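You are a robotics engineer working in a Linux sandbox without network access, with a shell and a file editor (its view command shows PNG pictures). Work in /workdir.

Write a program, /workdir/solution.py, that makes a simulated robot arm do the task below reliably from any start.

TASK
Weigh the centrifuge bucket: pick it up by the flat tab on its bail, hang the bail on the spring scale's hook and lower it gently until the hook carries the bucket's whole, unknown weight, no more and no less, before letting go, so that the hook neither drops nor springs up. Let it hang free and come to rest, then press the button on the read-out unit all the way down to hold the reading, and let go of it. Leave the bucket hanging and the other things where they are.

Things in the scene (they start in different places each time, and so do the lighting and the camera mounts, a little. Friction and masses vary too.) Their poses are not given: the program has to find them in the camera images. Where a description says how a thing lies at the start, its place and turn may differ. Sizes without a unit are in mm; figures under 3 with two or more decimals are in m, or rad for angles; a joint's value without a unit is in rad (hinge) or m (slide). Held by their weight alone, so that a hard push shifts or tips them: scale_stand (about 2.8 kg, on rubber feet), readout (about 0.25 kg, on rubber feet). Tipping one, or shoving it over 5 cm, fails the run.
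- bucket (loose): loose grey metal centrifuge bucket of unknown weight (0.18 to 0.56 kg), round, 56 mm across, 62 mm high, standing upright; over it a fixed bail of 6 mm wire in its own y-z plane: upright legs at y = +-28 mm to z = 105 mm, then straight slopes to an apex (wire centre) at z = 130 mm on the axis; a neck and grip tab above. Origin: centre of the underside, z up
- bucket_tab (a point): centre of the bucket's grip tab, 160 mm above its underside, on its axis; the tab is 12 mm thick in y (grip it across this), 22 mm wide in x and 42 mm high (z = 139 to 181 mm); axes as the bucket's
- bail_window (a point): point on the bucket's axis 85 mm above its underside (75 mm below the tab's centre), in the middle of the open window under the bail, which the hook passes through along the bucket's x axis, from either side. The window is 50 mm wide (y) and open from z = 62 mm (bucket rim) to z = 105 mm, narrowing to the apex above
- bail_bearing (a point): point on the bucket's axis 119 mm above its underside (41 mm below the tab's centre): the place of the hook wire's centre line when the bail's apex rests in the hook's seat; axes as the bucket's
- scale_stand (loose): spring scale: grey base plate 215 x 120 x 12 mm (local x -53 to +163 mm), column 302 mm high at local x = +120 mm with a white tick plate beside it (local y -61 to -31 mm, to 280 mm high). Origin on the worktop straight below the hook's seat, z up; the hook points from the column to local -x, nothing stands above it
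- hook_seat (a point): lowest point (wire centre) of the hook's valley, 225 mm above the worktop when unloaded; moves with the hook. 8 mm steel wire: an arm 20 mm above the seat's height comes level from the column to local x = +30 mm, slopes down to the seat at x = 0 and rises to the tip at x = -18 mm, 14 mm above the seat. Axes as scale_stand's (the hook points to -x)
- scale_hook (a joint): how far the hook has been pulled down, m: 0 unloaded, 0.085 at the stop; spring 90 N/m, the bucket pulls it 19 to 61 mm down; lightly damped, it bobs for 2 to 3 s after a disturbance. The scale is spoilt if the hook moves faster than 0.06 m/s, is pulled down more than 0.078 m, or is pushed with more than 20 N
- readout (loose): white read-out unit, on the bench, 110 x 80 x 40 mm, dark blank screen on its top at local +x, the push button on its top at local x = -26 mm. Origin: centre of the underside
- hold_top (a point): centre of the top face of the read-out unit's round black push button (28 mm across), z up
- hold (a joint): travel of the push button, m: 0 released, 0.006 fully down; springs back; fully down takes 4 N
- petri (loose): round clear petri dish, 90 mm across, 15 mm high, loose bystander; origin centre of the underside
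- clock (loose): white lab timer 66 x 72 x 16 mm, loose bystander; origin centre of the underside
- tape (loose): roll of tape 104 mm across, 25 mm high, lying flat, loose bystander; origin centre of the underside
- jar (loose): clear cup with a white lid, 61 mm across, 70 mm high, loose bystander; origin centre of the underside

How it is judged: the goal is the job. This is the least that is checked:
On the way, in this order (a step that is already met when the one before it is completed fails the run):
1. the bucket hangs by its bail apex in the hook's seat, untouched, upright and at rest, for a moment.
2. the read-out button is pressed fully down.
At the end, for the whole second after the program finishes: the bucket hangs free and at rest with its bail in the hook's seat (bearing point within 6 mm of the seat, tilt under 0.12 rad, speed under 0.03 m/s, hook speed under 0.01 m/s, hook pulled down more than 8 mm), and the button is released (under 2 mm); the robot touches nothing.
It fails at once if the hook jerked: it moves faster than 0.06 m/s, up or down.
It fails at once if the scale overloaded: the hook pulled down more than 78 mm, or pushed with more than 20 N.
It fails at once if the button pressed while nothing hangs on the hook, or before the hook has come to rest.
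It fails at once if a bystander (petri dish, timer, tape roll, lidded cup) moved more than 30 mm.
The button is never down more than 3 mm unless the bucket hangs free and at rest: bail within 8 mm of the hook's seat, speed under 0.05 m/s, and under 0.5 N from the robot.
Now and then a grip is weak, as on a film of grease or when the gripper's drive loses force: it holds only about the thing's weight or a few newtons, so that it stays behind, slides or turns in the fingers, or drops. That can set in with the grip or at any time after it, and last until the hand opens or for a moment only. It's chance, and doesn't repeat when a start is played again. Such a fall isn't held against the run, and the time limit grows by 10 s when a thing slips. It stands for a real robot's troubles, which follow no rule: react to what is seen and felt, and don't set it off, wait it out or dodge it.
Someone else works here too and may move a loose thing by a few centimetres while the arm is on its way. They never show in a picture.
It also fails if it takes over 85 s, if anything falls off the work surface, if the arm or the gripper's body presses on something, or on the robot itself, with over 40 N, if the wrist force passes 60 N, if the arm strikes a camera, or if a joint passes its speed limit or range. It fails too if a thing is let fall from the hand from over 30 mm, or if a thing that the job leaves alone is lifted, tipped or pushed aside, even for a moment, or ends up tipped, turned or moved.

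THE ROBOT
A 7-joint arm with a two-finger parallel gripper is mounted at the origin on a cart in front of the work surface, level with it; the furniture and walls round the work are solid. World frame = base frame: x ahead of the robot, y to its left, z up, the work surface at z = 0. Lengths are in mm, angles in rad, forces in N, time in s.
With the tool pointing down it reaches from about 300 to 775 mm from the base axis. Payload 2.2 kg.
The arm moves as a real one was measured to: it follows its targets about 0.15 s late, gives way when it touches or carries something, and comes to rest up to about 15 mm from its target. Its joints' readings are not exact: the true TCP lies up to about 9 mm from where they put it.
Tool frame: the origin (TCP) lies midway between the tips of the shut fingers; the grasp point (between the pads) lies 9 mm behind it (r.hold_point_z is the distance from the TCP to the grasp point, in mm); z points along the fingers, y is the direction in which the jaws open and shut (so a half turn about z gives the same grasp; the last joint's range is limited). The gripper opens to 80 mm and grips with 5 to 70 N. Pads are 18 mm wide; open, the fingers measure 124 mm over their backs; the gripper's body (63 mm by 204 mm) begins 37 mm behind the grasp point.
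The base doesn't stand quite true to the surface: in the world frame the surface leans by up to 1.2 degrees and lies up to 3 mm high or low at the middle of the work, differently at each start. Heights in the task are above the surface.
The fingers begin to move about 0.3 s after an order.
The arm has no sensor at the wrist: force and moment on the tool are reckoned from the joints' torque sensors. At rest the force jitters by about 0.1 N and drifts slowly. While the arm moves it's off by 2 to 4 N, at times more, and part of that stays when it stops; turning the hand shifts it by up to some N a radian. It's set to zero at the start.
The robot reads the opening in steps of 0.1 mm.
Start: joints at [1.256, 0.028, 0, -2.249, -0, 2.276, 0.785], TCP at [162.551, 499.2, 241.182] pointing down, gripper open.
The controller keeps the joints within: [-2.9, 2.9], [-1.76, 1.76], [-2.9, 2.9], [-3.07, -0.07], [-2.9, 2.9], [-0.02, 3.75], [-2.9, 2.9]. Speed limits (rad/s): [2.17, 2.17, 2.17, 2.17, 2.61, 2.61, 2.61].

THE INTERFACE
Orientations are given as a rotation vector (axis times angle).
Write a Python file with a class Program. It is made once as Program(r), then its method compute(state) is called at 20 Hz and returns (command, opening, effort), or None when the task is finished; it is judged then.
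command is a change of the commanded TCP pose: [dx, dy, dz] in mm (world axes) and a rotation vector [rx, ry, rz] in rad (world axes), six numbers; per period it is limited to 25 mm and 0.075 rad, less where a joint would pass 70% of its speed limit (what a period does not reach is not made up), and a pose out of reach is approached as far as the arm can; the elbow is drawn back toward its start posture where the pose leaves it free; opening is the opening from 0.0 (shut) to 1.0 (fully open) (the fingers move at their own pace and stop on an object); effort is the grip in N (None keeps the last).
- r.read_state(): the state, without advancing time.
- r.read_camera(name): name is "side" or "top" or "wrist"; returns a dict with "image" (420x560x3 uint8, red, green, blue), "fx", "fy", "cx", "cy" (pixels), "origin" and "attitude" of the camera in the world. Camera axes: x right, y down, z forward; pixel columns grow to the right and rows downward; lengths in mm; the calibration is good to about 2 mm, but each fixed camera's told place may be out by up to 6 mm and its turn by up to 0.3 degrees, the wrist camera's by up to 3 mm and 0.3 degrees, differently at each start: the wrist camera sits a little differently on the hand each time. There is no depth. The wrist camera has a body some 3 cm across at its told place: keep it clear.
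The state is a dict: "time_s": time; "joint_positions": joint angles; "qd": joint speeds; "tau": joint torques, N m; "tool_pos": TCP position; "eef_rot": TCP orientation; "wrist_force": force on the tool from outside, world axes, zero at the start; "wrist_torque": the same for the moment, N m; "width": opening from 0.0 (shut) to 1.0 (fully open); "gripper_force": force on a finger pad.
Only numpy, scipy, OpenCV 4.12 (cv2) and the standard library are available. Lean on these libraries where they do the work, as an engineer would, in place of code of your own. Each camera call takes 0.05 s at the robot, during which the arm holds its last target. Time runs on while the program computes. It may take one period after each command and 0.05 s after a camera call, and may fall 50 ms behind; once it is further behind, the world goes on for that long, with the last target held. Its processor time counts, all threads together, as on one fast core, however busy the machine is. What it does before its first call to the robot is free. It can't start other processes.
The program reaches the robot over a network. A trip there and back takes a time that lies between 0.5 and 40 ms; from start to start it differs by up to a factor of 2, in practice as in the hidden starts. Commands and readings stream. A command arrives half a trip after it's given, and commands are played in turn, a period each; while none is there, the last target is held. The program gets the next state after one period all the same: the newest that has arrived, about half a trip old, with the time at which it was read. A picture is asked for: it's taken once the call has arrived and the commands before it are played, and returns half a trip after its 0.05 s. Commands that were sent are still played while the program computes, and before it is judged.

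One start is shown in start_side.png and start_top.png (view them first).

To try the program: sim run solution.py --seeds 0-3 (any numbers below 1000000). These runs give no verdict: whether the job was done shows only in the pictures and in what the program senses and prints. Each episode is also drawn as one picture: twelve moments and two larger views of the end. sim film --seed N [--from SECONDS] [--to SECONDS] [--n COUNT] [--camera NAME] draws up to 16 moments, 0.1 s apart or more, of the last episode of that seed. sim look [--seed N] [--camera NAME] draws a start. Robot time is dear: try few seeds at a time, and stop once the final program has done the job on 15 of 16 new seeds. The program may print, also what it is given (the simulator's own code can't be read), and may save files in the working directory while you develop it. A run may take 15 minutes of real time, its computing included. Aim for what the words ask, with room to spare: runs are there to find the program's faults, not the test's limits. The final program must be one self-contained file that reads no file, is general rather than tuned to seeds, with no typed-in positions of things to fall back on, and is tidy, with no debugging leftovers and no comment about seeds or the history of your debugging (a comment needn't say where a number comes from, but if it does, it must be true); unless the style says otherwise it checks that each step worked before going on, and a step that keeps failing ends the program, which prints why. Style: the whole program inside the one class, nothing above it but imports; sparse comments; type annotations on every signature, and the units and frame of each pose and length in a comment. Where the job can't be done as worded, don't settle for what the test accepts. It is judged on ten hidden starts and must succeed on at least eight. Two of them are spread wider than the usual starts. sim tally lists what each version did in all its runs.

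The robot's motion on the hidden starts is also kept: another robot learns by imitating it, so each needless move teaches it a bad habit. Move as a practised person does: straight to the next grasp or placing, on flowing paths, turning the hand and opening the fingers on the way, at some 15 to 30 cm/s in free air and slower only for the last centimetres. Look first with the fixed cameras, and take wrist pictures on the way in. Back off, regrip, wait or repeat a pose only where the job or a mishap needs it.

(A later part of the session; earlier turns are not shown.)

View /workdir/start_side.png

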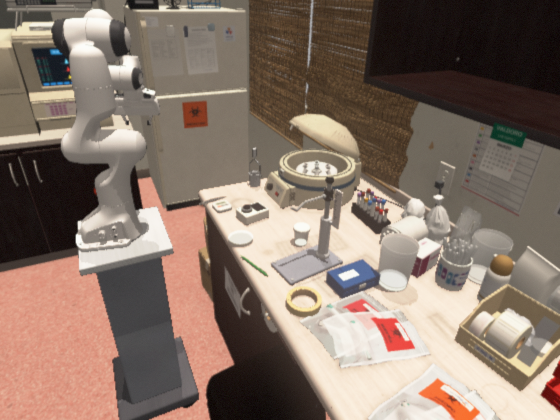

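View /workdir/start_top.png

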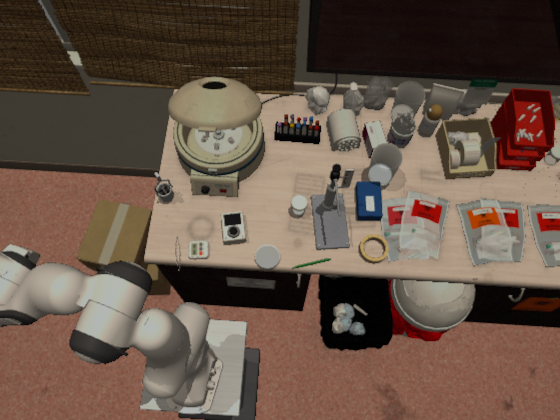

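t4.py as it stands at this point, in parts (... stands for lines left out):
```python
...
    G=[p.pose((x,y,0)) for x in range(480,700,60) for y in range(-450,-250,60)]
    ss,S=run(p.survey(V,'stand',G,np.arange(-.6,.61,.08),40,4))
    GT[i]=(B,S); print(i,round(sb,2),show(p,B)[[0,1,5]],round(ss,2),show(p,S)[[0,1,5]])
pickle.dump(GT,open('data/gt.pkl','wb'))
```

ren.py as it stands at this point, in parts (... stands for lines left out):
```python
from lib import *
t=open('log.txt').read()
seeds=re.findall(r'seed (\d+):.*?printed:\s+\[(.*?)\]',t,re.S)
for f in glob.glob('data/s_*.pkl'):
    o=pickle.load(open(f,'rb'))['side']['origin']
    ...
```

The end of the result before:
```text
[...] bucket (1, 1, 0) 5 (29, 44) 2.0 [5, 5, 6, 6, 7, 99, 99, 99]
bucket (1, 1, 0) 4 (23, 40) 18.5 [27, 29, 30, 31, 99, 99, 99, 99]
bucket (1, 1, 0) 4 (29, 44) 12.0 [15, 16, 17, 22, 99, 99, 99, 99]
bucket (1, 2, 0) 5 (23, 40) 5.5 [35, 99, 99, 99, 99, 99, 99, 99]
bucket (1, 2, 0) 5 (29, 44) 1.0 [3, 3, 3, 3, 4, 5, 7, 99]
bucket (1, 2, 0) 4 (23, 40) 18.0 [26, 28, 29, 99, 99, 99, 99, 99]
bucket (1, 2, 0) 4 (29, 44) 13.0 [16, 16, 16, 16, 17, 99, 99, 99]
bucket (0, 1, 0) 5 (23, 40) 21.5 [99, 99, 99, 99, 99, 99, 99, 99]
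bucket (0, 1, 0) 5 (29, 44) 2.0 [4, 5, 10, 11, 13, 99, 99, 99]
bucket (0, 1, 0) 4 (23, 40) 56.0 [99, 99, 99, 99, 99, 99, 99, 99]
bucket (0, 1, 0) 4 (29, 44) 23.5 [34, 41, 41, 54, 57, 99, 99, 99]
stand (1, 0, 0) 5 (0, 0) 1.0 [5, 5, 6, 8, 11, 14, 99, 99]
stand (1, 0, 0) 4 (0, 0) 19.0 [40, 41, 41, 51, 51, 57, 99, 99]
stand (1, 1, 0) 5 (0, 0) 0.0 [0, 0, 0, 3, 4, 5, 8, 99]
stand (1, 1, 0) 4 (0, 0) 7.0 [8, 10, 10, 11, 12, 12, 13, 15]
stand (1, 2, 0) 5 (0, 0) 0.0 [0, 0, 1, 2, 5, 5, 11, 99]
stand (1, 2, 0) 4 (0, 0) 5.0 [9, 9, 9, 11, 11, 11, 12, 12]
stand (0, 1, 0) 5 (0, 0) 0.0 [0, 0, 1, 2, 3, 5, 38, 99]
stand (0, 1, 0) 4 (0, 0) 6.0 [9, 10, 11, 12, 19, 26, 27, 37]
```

```bash
cd /workdir; python3 - <<'E'
s=open('vis.py').read()
s=s.replace('{"bucket": (58, 10, 1, 0), "stand": (12, 34, 36, 55), "readout": (42, 14, 24, 0)}','{"bucket": (45, 11, 1, 0), "stand": (12, 34, 18, 55), "readout": (42, 14, 24, 0)}')
s=s.replace('plan = cv2.remap(view["image"][..., 0], pixels, None, cv2.INTER_LINEAR, borderMode=cv2.BORDER_REPLICATE)','plan = cv2.remap(view["image"], pixels, None, cv2.INTER_LINEAR, borderMode=cv2.BORDER_REPLICATE) @ np.float32((1, 0 if name == "readout" else 2, 0))')
s=s.replace('np.hypot(a, b) < 23, np.hypot(a, b) < 40','np.hypot(a, b) < 29, np.hypot(a, b) < 44')
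s=s.replace('np.arange(turns) * 2 * np.pi / turns','np.linspace(-1, 1, turns, endpoint=False) * (np.pi / 2 if name == "stand" else np.pi)').replace('[::-1][:8]','[::-1][:14]')
open('vis.py','w').write(s)
E
cat > t6.py <<'E'
from lib import *; import time
cv2.setNumThreads(1)
src=open('vis.py').read(); GT=pickle.load(open('data/gt.pkl','rb')); D=[load(i) for i in range(48)]
for b1,b2,eps in ((.8,.6,.03),(.4,.6,.03),(.4,.4,.03),(.4,.4,.05),(.4,.4,.018),(.6,.4,.04)):
  ns={}; exec(src.replace('(0, 0), 0.8)','(0, 0), %g)'%b1).replace('(0, 0), 0.6))','(0, 0), %g))'%b2).replace('yy + 0.03**2','yy + %g**2'%eps),ns); p=ns['Program']()
  GT[0]=(p.pose((502,135,0)),GT[0][1]); M=[];Y=[]
  for i,d in enumerate(D):
    V=[p.with_edges(p.digest(d[n]),1) for n in ('top','side')]
    G=run(p.propose(V[0],'bucket')); r=[run(p.survey(V,'bucket',[g],np.arange(4)*np.pi/4,15,2.5)) for g in G]
    ok=[np.linalg.norm(a[1][:3,3]-GT[i][0][:3,3])<35 for a in r]
    M.append(round(max([a[0] for a,o in zip(r,ok) if o]+[0])/max([a[0] for a,o in zip(r,ok) if not o]),2))
    T=p.pose(GT[i][0][:3,3]); Y.append(round(p.yaw_of(run(p.survey(V,'bucket',[T],np.arange(12)*np.pi/12,14,2))[1])/np.pi*12))
  print(b1,b2,eps,np.median(M),[(M[k],int(k)) for k in np.argsort(M)[:6]]); print(' '.join('%2d'%y for y in Y))
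E
python3 t6.py
```

```text
0.8 0.6 0.03 1.45 [(0.96, 0), (1.06, 43), (1.13, 9), (1.18, 33), (1.22, 36), (1.24, 35)]
10  1  2  8  6  8  8  5  3  7  1  5  7  7  7  3 11  3  5  4  5 10  4  3  3  2  1  3  5  5  7  9 10 11  4  7  0 11  6  6  5  1 10  2  9  4 11 10
0.4 0.6 0.03 1.4849999999999999 [(0.98, 0), (1.21, 9), (1.22, 43), (1.24, 16), (1.26, 33), (1.26, 40)]
10  1  2  8  6  8  8  5  3  7  1  5  7  7  7  3 11  3  5  4  4 10  4  2  3  2  1  3  5  6  7  9 10  7  4  7  0 11  6  6  5  1 10  2  9  5 11 10
0.4 0.4 0.03 1.505 [(0.99, 0), (1.23, 43), (1.25, 40), (1.25, 9), (1.26, 16), (1.3, 33)]
10  1  2  8  6  8  8  5  3  7  1  5  7  7  7  3 10  3  5  4  4 10  4  2  3  2  1  3  5  6  7  9 10  7  4  7  0 11  6  6  5  1 10  2  9  5 11 10
0.4 0.4 0.05 1.52 [(0.92, 0), (1.27, 43), (1.28, 9), (1.29, 16), (1.33, 40), (1.34, 46)]
10  1  2  8  6  8  8  5  3  7  1  5  7  7  7  3 10  3  5  4  4 11  4  2  3  2  1  3  5  6  7  9 10  7  4  7  0 11  6  6  5  1 10  2  9  5 11 10
0.4 0.4 0.018 1.47 [(1.05, 0), (1.19, 43), (1.21, 40), (1.21, 9), (1.25, 16), (1.26, 33)]
10  1  2  8  6  8  8  5  3  7  1  5  7  7  7  3 10  3  5  4  4 10  4  2  3  2  1  3  5  6  7  9 10  7  4  7  0 11  6  6  5  1 10  2  9  5 11 10
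0.6 0.4 0.04 1.475 [(0.94, 0), (1.16, 43), (1.24, 9), (1.27, 33), (1.31, 5), (1.32, 35)]
10  1  2  8  6  8  8  5  3  7  1  5  7  7  7  3 10  3  5  4  4 10  4  2  3  2  1  3  5  6  7  9 10  7  4  7  0 11  6  6  5  1 10  2  9  5 11 10
```

```bash
cd /workdir; cat > t7.py <<'E'
from lib import *
L,P=pickle.load(open('data/exp1.pkl','rb')); A=arr(L); t=A['time_s']
C=np.c_[A['cmd'],R.from_rotvec(A['cR']).as_quat(canonical=False)]; C[:,3:]*=np.sign(C[:,3:4])
for lag,n in ((.22,'z'),):
    Cd=np.array([np.interp(t-lag,t,c) for c in C.T]).T
    e=np.c_[(Cd[:,:3]-A['tool_pos']+[0.03,.1,1.57])/1e3,(R.from_quat(Cd[:,3:])*R.from_rotvec(A['eef_rot']).inv()).as_rotvec()]
    eq=np.array([np.linalg.pinv(jac(q,p))@x for q,p,x in zip(A['joint_positions'],A['tool_pos'],e)])
    v=np.gradient(A['joint_positions'],t,axis=0)
    plot(t,[('j%d'%(i+1),np.c_[eq[:,i],np.clip(v[:,i],-.03,.03)*(.1 if i<4 else .5)]) for i in range(7)],n)
E
python3 t7.py
```

View /workdir/pics/z.png

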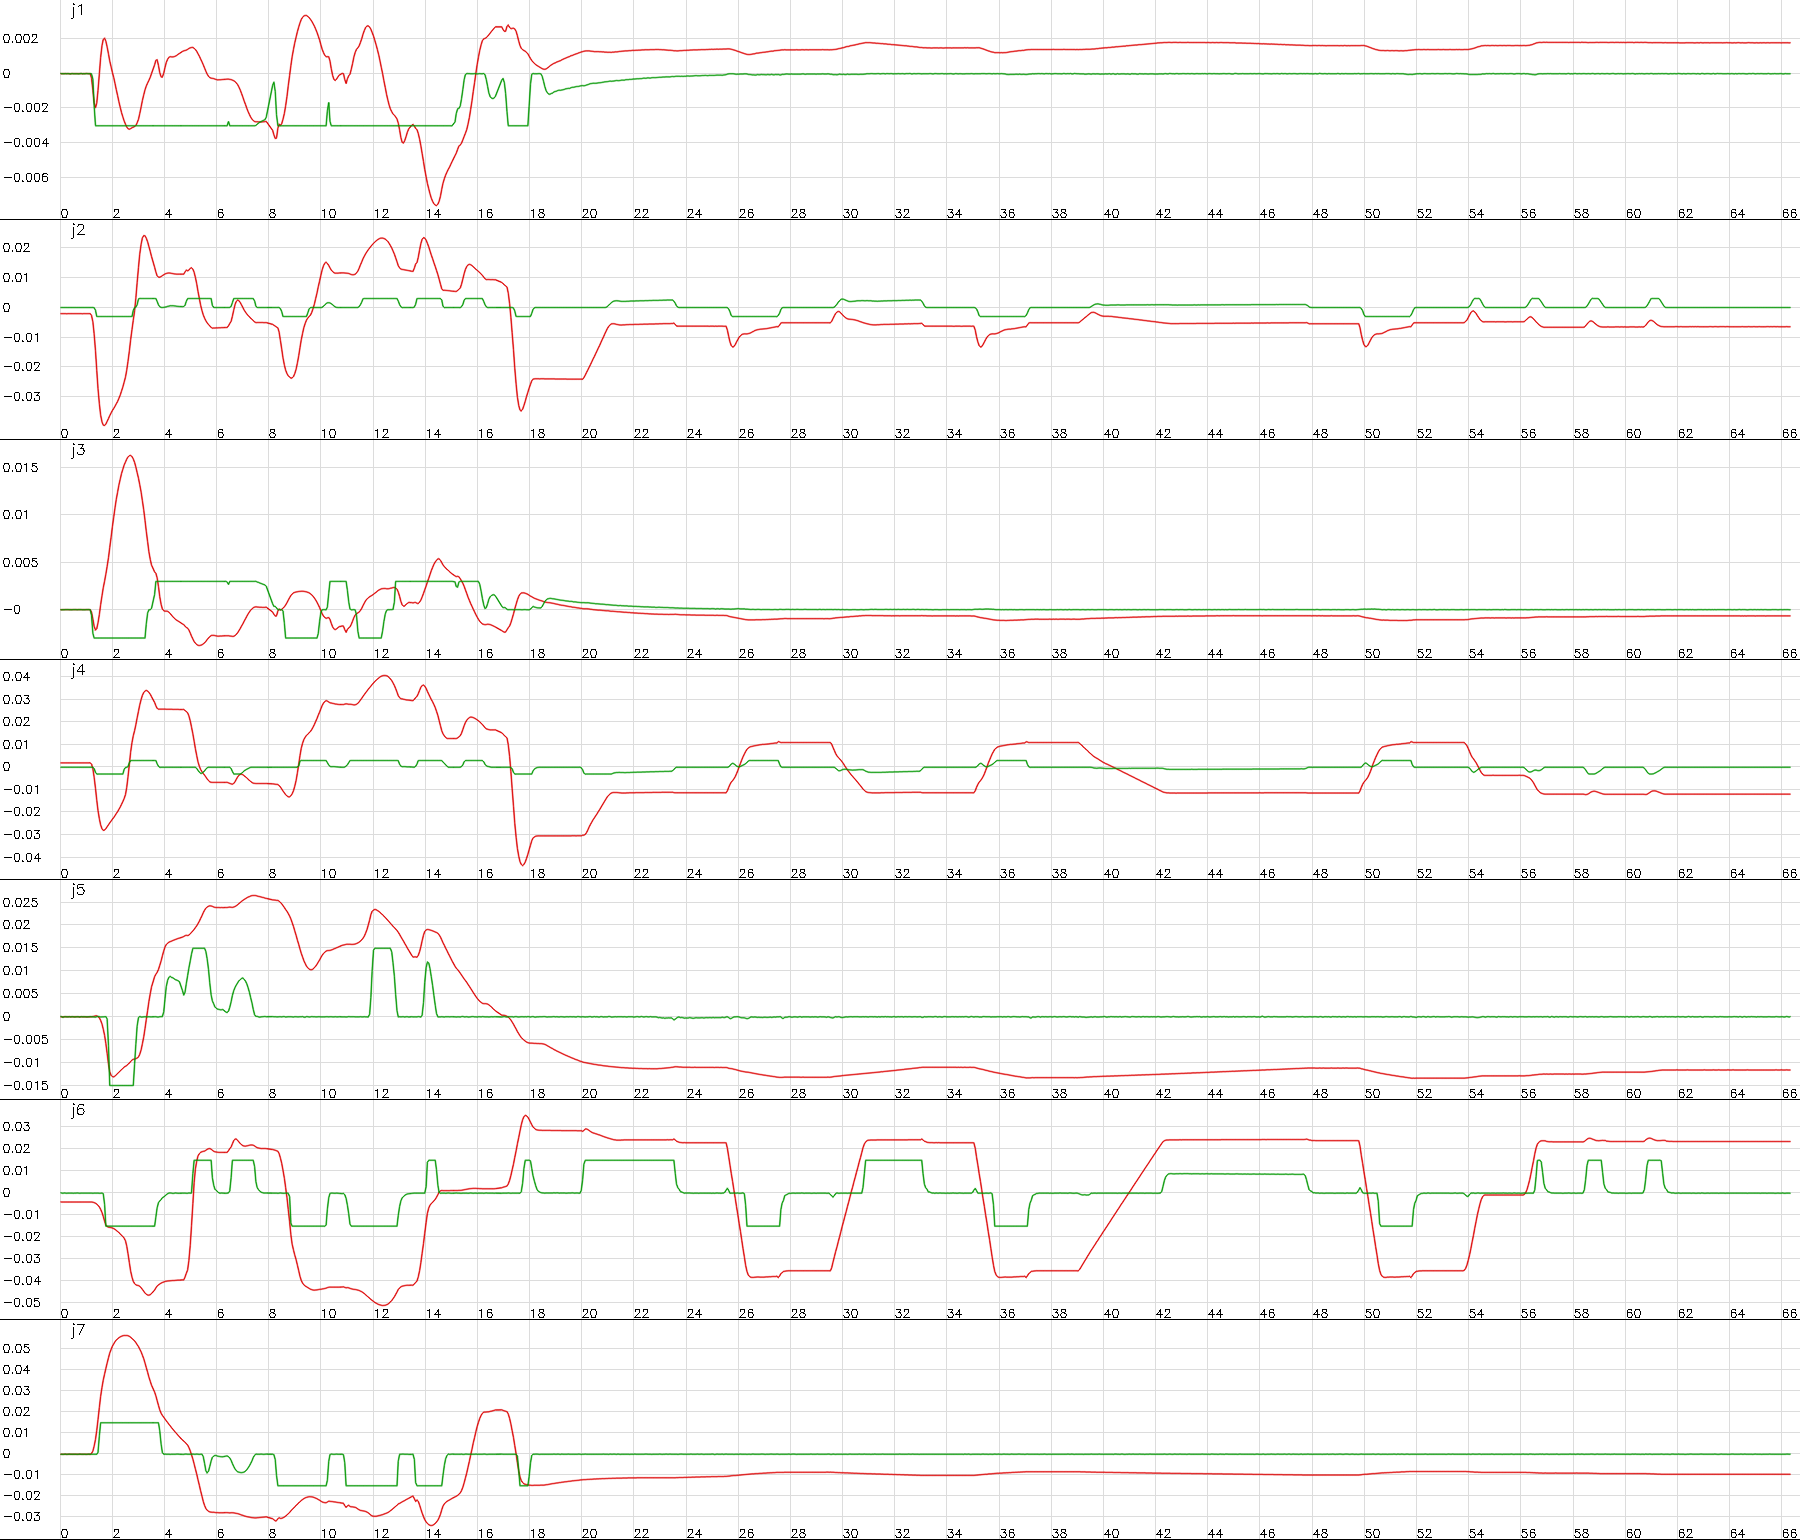

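```bash
cd /workdir; python3 - <<'E'
s=open('vis.py').read()
s=s.replace('(0, 0), 0.8)','(0, 0), 0.6)').replace('(0, 0), 0.6))','(0, 0), 0.4))')
s=s[:s.index('    def breathe')]
head,body=s.split('class Program:\n')
top='''class Program:
    """Hangs the centrifuge bucket on the spring scale and presses the hold button.

    Lengths are in mm, angles in rad, forces in N, times in s. A pose is a 4x4 matrix, in the world frame
    unless a comment says otherwise. A waypoint is a TCP pose in the world as (x, y, z, tilt x, tilt y, yaw).
    """

    PERIOD = 0.05  # s
    LAG = 0.21  # s from a command to the reading that shows it
    TRAVEL = 190.0  # mm/s, mean speed in free air
    LOWERING = 22.0  # mm/s, with the hook loaded
    SPRING = 0.09  # N/mm, the scale
    PAD_SPRING = 26.0  # N of pad force per mm of commanded opening
    STROKE = 80.0  # mm, full opening
    GRIP = 40.0  # N
    GRIP_HEIGHT = 156.0  # mm, grasp point in the bucket's frame
    BEARING = (0.0, 0.0, 119.0)  # mm, bucket's frame
    SEAT = 225.0  # mm, stand's frame, unloaded
    THREAD_GAP = 23.0  # mm, bearing above the seat while the hook passes the window
    BUTTON = (-26.0, 0.0, 52.0)  # mm, read-out's frame

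    def __init__(self, r: Any) -> None:
        cv2.setNumThreads(1)
        self.r = r
        self.shapes = self.build_shapes()
        self.script = self.job()
        self.opening, self.effort = 1.0, self.GRIP
        self.things: dict[str, np.ndarray] = {}  # poses in the world
        self.held: np.ndarray | None = None  # the bucket's pose in the tool frame while it is gripped
        self.strokes: list[list] = []
        self.trail: deque[np.ndarray] = deque(maxlen=30)  # time and reference waypoint
        self.trim = np.zeros(6)
        self.trim_gain = np.array([3.0, 3.0, 3.0, 1.5, 1.5, 1.5])  # 1/s
        self.feel: list[tuple[float, float, float]] = []  # time, vertical force, worth of the sample
        self.last_shot = -1.0
        self.read(r.read_state())
        self.goal = self.waypoint(self.tool)
        self.reference, self.sent = self.goal.copy(), self.tool.copy()

    def compute(self, state: dict) -> tuple[np.ndarray, float, float] | None:
        before = self.tool[:3, 3]
        self.read(state)
        # The force error is drawn anew with each mm or so of travel and stays put at rest.
        self.feel.append((self.now, state["wrist_force"][2], min(1.0, np.linalg.norm(self.tool[:3, 3] - before) / 1.5)))
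        try:
            next(self.script)
        except StopIteration:
            return None
        except RuntimeError as reason:
            print(f"Stopped: {reason}")
            return None
        return self.steer(), self.opening, self.effort

    def read(self, state: dict) -> None:
        self.state, self.now, self.began = state, state["time_s"], time.process_time()
        self.tool = self.pose(state["tool_pos"], state["eef_rot"])
        self.width = state["width"] * self.STROKE

    # ---------------------------------------------------------------- the job

    def job(self) -> Generator:
        self.mount = np.linalg.solve(self.tool, self.digest(self.r.read_camera("wrist"))["pose"])  # camera in the tool frame
        yield from self.look_round(("stand", "readout", "bucket"))
        for _ in range(4):
            if (yield from self.pick()) and (yield from self.thread()) and (yield from self.lower()):
                break
            yield from self.recover()
        else:
            raise RuntimeError("the bucket keeps slipping from the grip")
        yield from self.let_go()
        yield from self.withdraw()
        yield from self.press()

    def look_round(self, names: Sequence[str]) -> Generator:
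        views = [self.with_edges(self.digest(self.r.read_camera(camera)), 1) for camera in ("top", "side")]
        for name in names:
            rough, fine, least = {
                "stand": ((0, np.pi), np.linspace(-0.12, 0.12, 7), 0.35),
                "readout": ((0,), np.linspace(-0.15, 0.15, 5), 0.35),
                "bucket": (np.arange(4) * np.pi / 4, np.arange(16) * np.pi / 16, 0.25),
            }[name]
            guesses = yield from self.propose(views[0], name)
            if name == "bucket":
                guesses = [guess for guess in guesses if np.linalg.norm(guess[:2, 3] - self.things["readout"][:2, 3]) > 55]
            _, pose = yield from self.survey(views, name, guesses, rough, 18, 3)
            score, self.things[name] = yield from self.survey(views, name, [pose], fine, 15, 2.5)
            if score < least:
                raise RuntimeError(f"the fixed cameras do not show the {name}")

    def grasp_waypoint(self, above: float) -> np.ndarray:
        # `above`: mm over the grasp, along the bucket's axis. Of the two grasps, the one that turns the hand least.
        point = self.waypoint(self.things["bucket"] @ self.pose((0, 0, self.GRIP_HEIGHT - self.r.hold_point_z + above), (np.pi, 0, 0)))
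        if abs(point[5] - self.pick_yaw) > np.pi / 2 + 0.3:
            self.things["bucket"] = self.things["bucket"] @ self.pose((0, 0, 0), (0, 0, np.pi))
            point = self.waypoint(self.things["bucket"] @ self.pose((0, 0, self.GRIP_HEIGHT - self.r.hold_point_z + above), (np.pi, 0, 0)))
        return point

    def pick(self) -> Generator[None, None, bool]:
        self.pick_yaw = (self.goal[5] + self.yaw_of(self.things["stand"])) / 2
        self.opening, self.effort = 44 / self.STROKE, self.GRIP
        above, sightings, misses = 70.0, 0, 0
        self.glide(self.grasp_waypoint(above), self.TRAVEL)
        while above or self.remaining() > 0.3:
            yield
            if not self.due(0.25) or not self.in_view("bucket", (0, 0, 90)):
                continue
            if (yield from self.track("bucket", self.shoot(), sightings == 0)):
                sightings, misses = sightings + 1, 0
                self.amend(self.grasp_waypoint(above))
            else:
                sightings, misses = 0, misses + 1
                if misses > 5:
                    raise RuntimeError("the wrist camera does not show the bucket")
            left = self.goal - self.reference
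            if above and sightings > 1 and np.linalg.norm(left[:3]) < 25 and abs(left[5]) < 0.2:
                above = 0.0
                self.glide(self.grasp_waypoint(above), 55)
        yield from self.arrive(0.0)
        self.tare = self.mean_force(0)
        self.opening = 0.0
        yield from self.until(lambda: self.state["gripper_force"] > 4 or self.width < 6, 2.0)
        yield from self.wait(0.1)
        self.held = np.linalg.solve(self.tool, self.things["bucket"])
        self.home = self.things["bucket"]
        if not 9 < self.width < 15:
            return False
        yield from self.track_held(self.shoot())
        self.gripped = self.held
        return True

    def hook_waypoint(self, x: float, z: float) -> np.ndarray:
        # The bucket upright with its bearing point at x, z (mm) from the unloaded seat, in the stand's axes.
        bucket = self.things["stand"] @ self.pose((x, 0, self.SEAT + z - self.BEARING[2]))
        return self.waypoint(bucket @ np.linalg.inv(self.held))

    def bearing(self) -> np.ndarray:
        # mm from the unloaded seat, in the stand's axes
        return self.apply(np.linalg.solve(self.things["stand"], self.tool @ self.held), self.BEARING) - (0, 0, self.SEAT)

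    def secure(self) -> bool:
        return self.width > 9 and self.held is not None and abs(self.held[2, 3] - self.gripped[2, 3]) < 8 and self.held[:3, 2] @ self.gripped[:3, 2] > np.cos(0.15)

    def thread(self) -> Generator[None, None, bool]:
        start = self.bearing()
        self.glide(self.goal + (0, 0, 95, 0, 0, 0), 95)
        while self.bearing()[2] < start[2] + 35:
            yield
            if self.due(0.2):
                yield from self.track_held(self.shoot())
            if not self.secure():
                return False
        self.lifted = self.now
        # A bucket that stands beside the hook swings wider, to come at the tip from the front.
        x = -80 - np.clip(start[0] + 40, 0, 40)
        self.glide(self.hook_waypoint(x, self.THREAD_GAP), self.TRAVEL)
        sightings, misses = 0, 0
        while x or self.remaining() > 0.2:
            yield
            if not self.secure():
                return False
            near = self.in_view("stand", (-40, 0, 12))
            if not self.due(0.2 if near else 0.4):
                continue
            view = self.shoot()
            self.hide(view, "hook", self.things["stand"], 1)
            yield from self.track_held(view)
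            if near:
                view["screen"][:340] = np.inf
                self.hide(view, "bucket", view["pose"] @ np.linalg.solve(self.mount, self.held), 4)
                if (yield from self.track("stand", view, sightings == 0)):
                    sightings, misses = sightings + self.in_view("stand", (-18, 0, 239)), 0
                else:
                    sightings, misses = 0, misses + (self.remaining() == 0)
                    if misses > 4:
                        raise RuntimeError("the wrist camera does not show the hook")
                if x and misses == 0:
                    x = -75.0
            self.amend(self.hook_waypoint(x, self.THREAD_GAP))
            left = self.goal - self.reference
            if x and sightings > 0 and np.linalg.norm(left[:3]) < 12 and abs(left[5]) < 0.1:
                x = 0.0
                self.glide(self.hook_waypoint(x, self.THREAD_GAP), 50)
        return True

    def lower(self) -> Generator[None, None, bool]:
        weight = self.tare - self.mean_force(self.lifted)
        self.pull = float(np.clip(weight / self.SPRING, 19, 62))
        self.glide(self.hook_waypoint(0, -self.pull), self.LOWERING * 0.9, 0.1)
        while self.remaining():
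            yield
            if self.width < 9:
                return False
            if self.bearing()[2] < -8:
                self.trim_gain[[0, 1, 3, 4, 5]] = 0
            if self.due(0.4) and self.bearing()[2] > 5:
                view = self.shoot()
                self.hide(view, "hook", self.things["stand"], 1)
                yield from self.track_held(view)
                view["screen"][:340] = np.inf
                self.hide(view, "bucket", view["pose"] @ np.linalg.solve(self.mount, self.held), 4)
                yield from self.track("stand", view, False)
                self.amend(self.hook_waypoint(0, -self.pull), 0.5)
        self.effort = 5.0
        yield from self.arrive(0.4)
        return True

    def let_go(self) -> Generator:
        # The pads ease off, so that what little load they still carry slides over to the hook.
        self.trim_gain[:] = 0
        self.hung = self.tool @ self.held
        gap, slack = self.width - 0.25, 0  # mm, periods
        while slack < 8:
            force = self.state["gripper_force"]
            slack = slack + 1 if force < 0.15 else 0
            gap += max(0.8 * force, 0.5) / self.PAD_SPRING * self.PERIOD if not slack else 0.02 * slack
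            self.opening = gap / self.STROKE
            if gap > 16:
                raise RuntimeError("the bucket leans on the fingers")
            yield
        self.opening = 40 / self.STROKE
        yield from self.until(lambda: self.width > 22, 1.5)
        self.things["bucket"], self.held = self.hung, None

    def withdraw(self) -> Generator:
        self.trim_gain[:] = (3.0, 3.0, 3.0, 1.5, 1.5, 1.5)
        clear = self.things["stand"][2, 3] + 290
        self.glide(np.r_[self.goal[:2], clear, 0, 0, self.goal[5]], 110)
        while self.remaining() > 0.25:
            yield

    def press(self) -> Generator:
        def over(height: float) -> np.ndarray:
            return np.r_[self.apply(self.things["readout"], self.BUTTON) + (0, 0, height), 0, 0, yaw]

        yaw = self.goal[5]
        height, sightings, misses = self.goal[2] - 52, 0, 0
        self.glide(over(height), self.TRAVEL)
        while self.remaining() > 0.7:
            yield
        self.opening = 0.0
        height = 10.0
        self.glide(over(height), 150)
        while self.remaining() > 0.1:
            yield
            if self.due(0.3) and self.in_view("readout", (0, 0, 40)):
                if (yield from self.track("readout", self.shoot(), sightings == 0)):
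                    sightings += 1
                    self.amend(over(height))
        rest = self.mean_force(self.now - 1.5)
        self.glide(over(-28), 18, 0.1)
        while np.median([force for _, force, _ in self.feel[-3:]]) < rest + 8:
            if not self.remaining():
                raise RuntimeError("the button was not felt")
            yield
        self.halt()
        yield from self.wait(0.3)
        self.glide(over(35), 80)
        yield from self.arrive(0.2)

    def recover(self) -> Generator:
        self.halt()
        if self.width > 9:
            self.glide(self.waypoint(self.home @ np.linalg.inv(self.held)), 60)
            yield from self.arrive(0.1)
        self.opening, self.held = 44 / self.STROKE, None
        yield from self.until(lambda: self.width > 35, 1.5)

    def mean_force(self, since: float) -> float:
        _, force, worth = np.array([sample for sample in self.feel if sample[0] >= since]).T
        return float(np.average(force, weights=worth + 1e-3))

    # ---------------------------------------------------------------- motion

    def waypoint(self, pose: np.ndarray) -> np.ndarray:
        tilt = np.array([pose[1, 2], -pose[0, 2], 0.0])
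        tilt /= np.sinc(np.arcsin(min(np.linalg.norm(tilt), 1.0)) / np.pi)
        yaw = self.yaw_of(self.pose((0, 0, 0), -tilt) @ pose)
        return np.r_[pose[:3, 3], tilt[:2], (yaw + 2.4) % (2 * np.pi) - 2.4]

    def tool_pose(self, point: np.ndarray) -> np.ndarray:
        return self.pose(point[:3], (*point[3:5], 0)) @ self.pose((0, 0, 0), (0, 0, point[5])) @ np.diag([1.0, -1, -1, 1])

    def glide(self, point: np.ndarray, speed: float, ramp: float = 0.35, least: float = 0.4) -> None:
        # Strokes add up, so one begun before the last has ended rounds the corner between them.
        change = point - self.goal
        seconds = max(np.linalg.norm(change[:3]) / speed, np.linalg.norm(change[3:]) / 0.8, least)
        phase = (np.arange(round(seconds / self.PERIOD)) + 0.5) / round(seconds / self.PERIOD)
        pace = np.sin(np.pi / 2 * np.minimum(np.minimum(phase, 1 - phase) / ramp, 1)) ** 1.5
        self.strokes.append(list(np.outer(pace / pace.sum(), change)))
        self.goal = point.copy()

    def amend(self, point: np.ndarray, within: float = 1.0) -> None:
        self.glide(point, 70, least=float(np.clip(self.remaining(), 0.3, within)))

    def halt(self) -> None:
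        step = sum((stroke[0] for stroke in self.strokes), np.zeros(6))
        self.strokes = [[step * share for share in (0.7, 0.4, 0.15)]]
        self.goal = self.reference + sum(self.strokes[0])

    def remaining(self) -> float:
        return max(map(len, self.strokes), default=0) * self.PERIOD

    def steer(self) -> np.ndarray:
        step = sum((stroke.pop() if False else stroke.pop(0) for stroke in self.strokes), np.zeros(6))
        self.strokes = [stroke for stroke in self.strokes if stroke]
        self.reference = self.reference + step
        self.trail.append(np.r_[self.now, self.reference])
        trail = np.array(self.trail)
        expected = np.array([np.interp(self.now - self.LAG, trail[:, 0], column) for column in trail[:, 1:].T])
        # Friction and load pull the arm off its target; at low speed an integrator trims that away.
        ahead = self.reference - expected
        slow = np.exp(-((np.linalg.norm(ahead[:3]) / 22) ** 2) - (ahead[5] / 0.1) ** 2)
        self.trim += slow * self.trim_gain * self.PERIOD * (expected - self.waypoint(self.tool))
        self.trim = np.clip(self.trim, *np.outer((-1, 1), (15, 15, 15, 0.05, 0.05, 0.05)))
        target = self.tool_pose(self.reference + self.trim)
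        command = np.r_[target[:3, 3] - self.sent[:3, 3], self.turn_of(target @ np.linalg.inv(self.sent))]
        command /= max(1.0, np.linalg.norm(command[:3]) / 24, np.linalg.norm(command[3:]) / 0.072)
        self.sent[:3, :3] = self.pose((0, 0, 0), command[3:])[:3, :3] @ self.sent[:3, :3]
        self.sent[:3, 3] += command[:3]
        return command

    def wait(self, seconds: float) -> Generator:
        for _ in range(round(seconds / self.PERIOD)):
            yield

    def until(self, done: Callable[[], bool], seconds: float) -> Generator:
        end = self.now + seconds
        while not done() and self.now < end:
            yield

    def arrive(self, settle: float) -> Generator:
        yield from self.wait(self.remaining() + settle)

    def breathe(self) -> Generator:
        # Long computations give way to the next command while the arm moves.
        if self.strokes and time.process_time() - self.began > 0.025:
            yield

    # ---------------------------------------------------------------- wrist camera

    def due(self, interval: float) -> bool:
        return self.now >= self.last_shot + interval

    def in_view(self, name: str, point: Sequence[float]) -> bool:
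        # point: mm in the thing's frame
        (u, v), _ = self.project(dict(self.lens, pose=self.tool @ self.mount), self.things[name], point)
        return bool(50 < u < 510 and 15 < v < 330)

    def shoot(self) -> dict:
        shot = self.r.read_camera("wrist")
        self.last_shot, self.began = self.now, time.process_time()
        view = self.digest(shot)
        view["screen"][340:] = 0  # the fingers
        return view

    def hide(self, view: dict, name: str, pose: np.ndarray, layers: int) -> None:
        for layer in self.shapes[name][layers - 1::-1]:
            for part in layer:
                pixels, depth = self.project(view, pose, part)
                patch = cv2.convexHull(np.rint(pixels).astype(np.int32))
                cv2.fillConvexPoly(view["screen"], patch, float(depth.mean()))
                cv2.polylines(view["screen"], [patch], True, float(depth.mean()), 5)
        view["screen"][340:] = 0

    def track(self, name: str, view: dict, wide: bool) -> Generator[None, None, bool]:
        # Updates the thing's pose from a wrist picture, searching widely if it is not where it was.
        shape = "hook" if name == "stand" else name
        pose = self.things[name]
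        for wide in (True,) if wide else (False, True):
            guess = pose
            if wide:
                yaws = np.arange(-6, 6) * np.pi / 12 if name == "bucket" else np.linspace(-0.36, 0.36, 9)
                _, guess = yield from self.survey([self.with_edges(view, 4)], shape, [pose], yaws, 66, 3)
            _, guess = yield from self.survey([self.with_edges(view, 2)], shape, [guess], (-0.06, 0, 0.06) if wide else (0,), 6, 0.75)
            found, quality = yield from self.fit([view], shape, guess, guess, np.diag([5, 5, 4, 0.006, 0.006, 0.1]), (8, 5, 3))
            self.note(name, wide, found, quality)
            if quality > 0.5:
                self.things[name] = found
                return True
        return False

    def track_held(self, view: dict) -> Generator[None, None, bool]:
        view = dict(view, pose=self.mount)
        pivot = np.eye(6)
        pivot[0, 4], pivot[1, 3] = -self.GRIP_HEIGHT, self.GRIP_HEIGHT
        spread = pivot @ np.diag([2, 1, 2, 0.01, 0.03, 0.02])
        found, quality = yield from self.fit([view], "bucket", self.held, self.held, spread, (6, 3))
        if quality < 0.55:
            small = self.with_edges(view, 2)
            guesses = [self.pose((0, 0, drop), (0, pitch, 0)) @ self.held for drop in (0, 4, 8, 13, 19, 26) for pitch in (-0.2, -0.1, 0, 0.1, 0.2)]
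            _, guess = yield from self.survey([small], "bucket", guesses, (0,), 3, 1)
            other = yield from self.fit([view], "bucket", guess, guess, spread * 2, (8, 5, 3))
            found, quality = max((found, quality), other, key=lambda result: result[1])
        self.note("held", False, found, quality)
        if quality > 0.45:
            self.held = found
        return quality > 0.45

    def note(self, *a: Any) -> None:
        pass

'''
top=top.replace('''        self.mount = np.linalg.solve(self.tool, self.digest(self.r.read_camera("wrist"))["pose"])  # camera in the tool frame''','''        self.lens = self.digest(self.r.read_camera("wrist"))
        self.mount = np.linalg.solve(self.tool, self.lens["pose"])  # camera in the tool frame''').replace("stroke.pop() if False else ","")
head=head.replace('from collections.abc import Generator, Iterable, Sequence','from collections import deque\nfrom collections.abc import Callable, Generator, Iterable, Sequence\nfrom typing import Any')
open('solution.py','w').write(head+top+body.rstrip()+'\n')
E
cat > devtail.py <<'E'


import pickle as _pk
_Base = Program
class _R:
    def __init__(s, r, o): s.r=r; s.o=o; s.hold_point_z=r.hold_point_z
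    def read_state(s): return s.r.read_state()
    def read_camera(s, n):
        c=s.r.read_camera(n); o=s.o
        o._pics.append(dict(c,name=n,t=o.now,tag=o._tag,things=dict(o.things),held=o.held)); return c
class Program(_Base):
    def __init__(s, r):
        s._pics=[]; s._log=[]; s._ev=[]; s._tag=''; s._msg=[]
        for n in ('look_round','pick','thread','lower','let_go','withdraw','press','recover'):
            s._wrap(n)
        for n in ('track','track_held'): s._wrap2(n)
        super().__init__(_R(r,s))
    def _wrap(s,n):
        f=getattr(s,n)
        def g(*a):
            s._tag=n; s._msg.append('%s@%.1f'%(n,s.now)); v=yield from f(*a); return v
        setattr(s,n,g)
    def _wrap2(s,n):
        f=getattr(s,n)
        def g(*a):
            k=len(s._pics)-1; s._q=[]; v=yield from f(*a); name=a[0] if n=='track' else 'held'
            s._ev.append((s.now,k,name,v,s.things[name] if n=='track' else s.held,s._q)); return v
        setattr(s,n,g)
    _q=[]
    def fit(s,*a):
        v=yield from super().fit(*a); s._q.append(round(v[1],2)); return v
    def compute(s, st):
        t0=time.process_time()
        try: out=super().compute(st)
        except Exception:
            import traceback; print(traceback.format_exc()); out=None
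        s._log.append(dict(st,ref=s.reference.copy(),trim=s.trim.copy(),meas=s.waypoint(s.tool),op=s.opening,tag=s._tag,cpu=time.process_time()-t0,bear=s.bearing() if s.held is not None else np.full(3,np.nan)))
        if out is None:
            o=[p for p in s._pics if p['name']=='side'][0]['origin']
            for i in range(AFTER): s.r.read_camera('wrist')
            _pk.dump((s._log,s._pics,s._ev,{k:getattr(s,k,None) for k in ('tare','pull','hung','mount','lifted','things')}),open('data/r_%d.pkl'%abs(o[1]*1e5),'wb'))
            print('ID %d'%abs(o[1]*1e5),' '.join(s._msg),'pull',getattr(s,'pull',None))
        return out
AFTER=0
E
cat > go.sh <<'E'
cat solution.py devtail.py > dev.py
sim run dev.py --seeds $1 | tee last.txt
python3 - <<'P'
import re,os
for blk in re.split(r'(?m)^(?=seed \d+: )',open('last.txt').read()):
    m=re.match(r'seed (\d+)',blk); i=re.search(r'ID (\d+)',blk)
    if m and i: os.rename('data/r_%s.pkl'%i[1],'data/run%s.pkl'%m[1])
P
E
cat > an.py <<'E'
from lib import *; import sys; from solution import Program
class FR:
    hold_point_z=8.8
    def read_state(s): return dict(time_s=0,tool_pos=np.zeros(3),eef_rot=np.array([3.14,0,0]),width=1)
p=Program(FR())
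def ld(s): return pickle.load(open(f'data/run{s}.pkl','rb'))
if __name__=='__main__':
    L,P,E,X=ld(sys.argv[1]); A=arr(L); t=A['time_s']
    for e in E:
        T=e[4]
        if T is None: continue
        pt=p.apply(T,dict(bucket=(0,0,119),held=(0,0,119),stand=(0,0,225),readout=(-26,0,52))[e[2]])
        print('%.2f'%e[0],e[1],e[2],e[3],pt.round(1),(T[:2,2]*1000).round(0),'%.3f'%p.yaw_of(T),e[5])
    ex=np.array([np.interp(t-.21,t,c) for c in A['ref'].T]).T; er=A['meas']-ex
    v=np.linalg.norm(np.gradient(A['tool_pos'],t,axis=0),axis=1)
    plot(t,[('pos',A['tool_pos']),('speed,cpu ms',np.c_[v,np.minimum(A['cpu']*1e3,300)]),('err',np.clip(er[:,:3],-6,6)),('roterr',np.clip(er[:,3:],-.04,.04)),('bear',np.clip(np.nan_to_num(A['bear']),-5,5)),('F',A['wrist_force']),('gf,w',np.c_[np.minimum(A['gripper_force'],6),np.clip(A['width']*80,10,16)-10])],'z2')
E
bash go.sh 0; python3 an.py 0
```

View /workdir/pics/z2.png

```text
seed 0: ran (58.24 s, 0.33 s of it while the program computed)
  peaks (forces smoothed over 0.04 s; joint_speed as a share of its limit): {'wrist_N': 22.23, 'joint_speed': 0.42}
  printed:
    ID 129206814 look_round@0.0 pick@0.0 thread@5.6 lower@11.7 let_go@15.1 withdraw@52.4 press@52.8 pull 33.708991563567885
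seed 0 drawn, picture: /workdir/pics/film_53_0.png
1 run
2.72 3 bucket True [496.2 128.3 129.8] [-12.  -5.] -0.548 [0.78]
2.82 4 bucket True [496.6 129.1 130.9] [-13.  -7.] -0.537 [0.89]
3.08 5 bucket True [496.5 129.5 130.3] [-15.  -6.] -0.538 [0.91]
3.35 6 bucket True [496.5 129.6 130. ] [-16.  -4.] -0.540 [0.93]
3.62 7 bucket True [496.4 129.7 129.8] [-16.  -4.] -0.540 [0.92]
3.88 8 bucket True [496.6 129.8 130.2] [-14.  -4.] -0.538 [0.91]
4.14 9 bucket True [496.4 130.3 130.4] [-14.  -5.] -0.535 [0.93]
4.41 10 bucket True [496.4 130.6 130.6] [-13.  -5.] -0.534 [0.91]
5.58 11 held True [-1.2  0.3 25.6] [-2.  2.] -0.004 [0.92]
5.79 12 held True [-1.2  0.3 25.6] [-2.  2.] -0.004 [0.91]
6.01 13 held True [-1.3  0.4 25.7] [-1.  1.] -0.005 [0.92]
6.22 14 held True [-1.3  0.3 25.6] [-2.  2.] -0.005 [0.91]
6.63 15 held True [-1.4  0.3 25.8] [-2.  1.] -0.004 [0.92]
7.05 16 held True [-1.4  0.3 25.8] [-1.  1.] -0.005 [0.93]
7.47 17 held True [-1.4  0.3 25.8] [-2.  2.] -0.004 [0.89]
7.88 18 held True [-1.2  0.3 25.6] [-0.  2.] -0.007 [0.9]
8.29 19 held True [-1.4  0.2 25.8] [-3.  3.] -0.004 [0.89]
8.51 20 held True [-1.4  0.2 25.8] [-1.  1.] -0.006 [0.93]
8.62 20 stand True [ 592.6 -366.9  224.9] [-0. -0.] 0.397 [0.94]
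8.72 21 held True [-1.4  0.2 25.9] [-2.  2.] -0.006 [0.9]
8.84 21 stand True [ 591.4 -363.3  226.7] [-0.  1.] 0.397 [0.93]
8.94 22 held True [-1.4  0.2 25.8] [-1.  2.] -0.005 [0.91]
9.06 22 stand True [ 591.1 -362.5  227.1] [-0.  1.] 0.398 [0.94]
9.16 23 held True [-1.4  0.2 25.8] [-1.  2.] -0.006 [0.87]
9.28 23 stand True [ 592.5 -363.8  228.8] [ 7. -8.] 0.396 [0.95]
9.38 24 held True [-1.4  0.2 25.8] [-1.  2.] -0.004 [0.9]
9.38 24 stand True [ 592.5 -362.9  229.1] [ 7. -5.] 0.395 [0.96]
9.59 25 held True [-1.3  0.2 25.8] [-1.  2.] -0.004 [0.88]
9.59 25 stand True [ 592.3 -362.3  229.3] [ 6. -2.] 0.394 [0.85]
9.80 26 held True [-1.4  0.2 25.9] [-2.  2.] -0.006 [0.91]
9.80 26 stand True [ 591.8 -361.9  229.1] [5. 0.] 0.395 [0.88]
10.02 27 held True [-1.5  0.2 26. ] [-3.  2.] -0.006 [0.91]
10.02 27 stand True [ 591.8 -361.8  229. ] [5. 1.] 0.394 [0.81]
10.23 28 held True [-1.4  0.2 25.9] [-2.  2.] -0.005 [0.9]
10.23 28 stand True [ 591.6 -361.7  228.9] [4. 1.] 0.395 [0.79]
10.45 29 held True [-1.3  0.2 25.8] [-2.  2.] -0.003 [0.89]
10.45 29 stand True [ 590.9 -362.   229. ] [ 1. -0.] 0.396 [0.77]
10.67 30 held True [-1.3  0.2 25.9] [-2.  2.] -0.004 [0.9]
10.67 30 stand True [ 590.3 -361.9  229.1] [-1. -0.] 0.398 [0.8]
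10.88 31 held True [-1.3  0.2 25.8] [-2.  2.] -0.005 [0.9]
10.88 31 stand True [ 590.1 -361.8  229.2] [-2. -0.] 0.399 [0.74]
11.09 32 held True [-1.3  0.2 25.8] [-2.  2.] -0.005 [0.86]
11.09 32 stand True [ 589.4 -361.9  228.9] [-4. -1.] 0.399 [0.72]
11.31 33 held True [-1.3  0.2 25.8] [-2.  2.] -0.005 [0.88]
11.43 33 stand True [ 589.2 -361.9  229.4] [-6. -1.] 0.398 [0.82]
11.53 34 held True [-1.3  0.2 25.8] [-2.  2.] -0.006 [0.87]
11.53 34 stand True [ 589.3 -361.7  229.3] [-5. -1.] 0.395 [0.81]
11.94 35 held True [-1.4  0.2 25.9] [-3.  2.] -0.005 [0.9]
11.94 35 stand True [ 589.5 -361.7  229.2] [-3. -1.] 0.394 [0.76]
12.35 36 held True [-1.3  0.2 25.8] [-3.  1.] -0.006 [0.9]
12.35 36 stand True [ 590.2 -361.4  229.4] [-3.  0.] 0.394 [0.82]
12.77 37 held True [-1.3  0.2 25.9] [-3.  2.] -0.007 [0.88]
12.77 37 stand True [ 590.1 -361.3  229.8] [-3.  1.] 0.394 [0.78]
53.70 38 readout True [ 512.9 -120.2   51.8] [-2.  5.] -0.184 [0.64]
53.85 39 readout True [ 513.5 -121.8   53.2] [-0.  6.] -0.181 [0.76]
54.17 40 readout True [ 514.3 -122.5   53.8] [-3. 10.] -0.179 [0.72]
54.48 41 readout True [ 515.3 -122.3   53.5] [-3. 18.] -0.174 [0.59]
54.79 42 readout True [ 516.  -120.7   55. ] [-7. 21.] -0.170 [0.55]
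55.11 43 readout True [ 516.4 -119.8   56.5] [-14.  14.] -0.163 [0.53]
```

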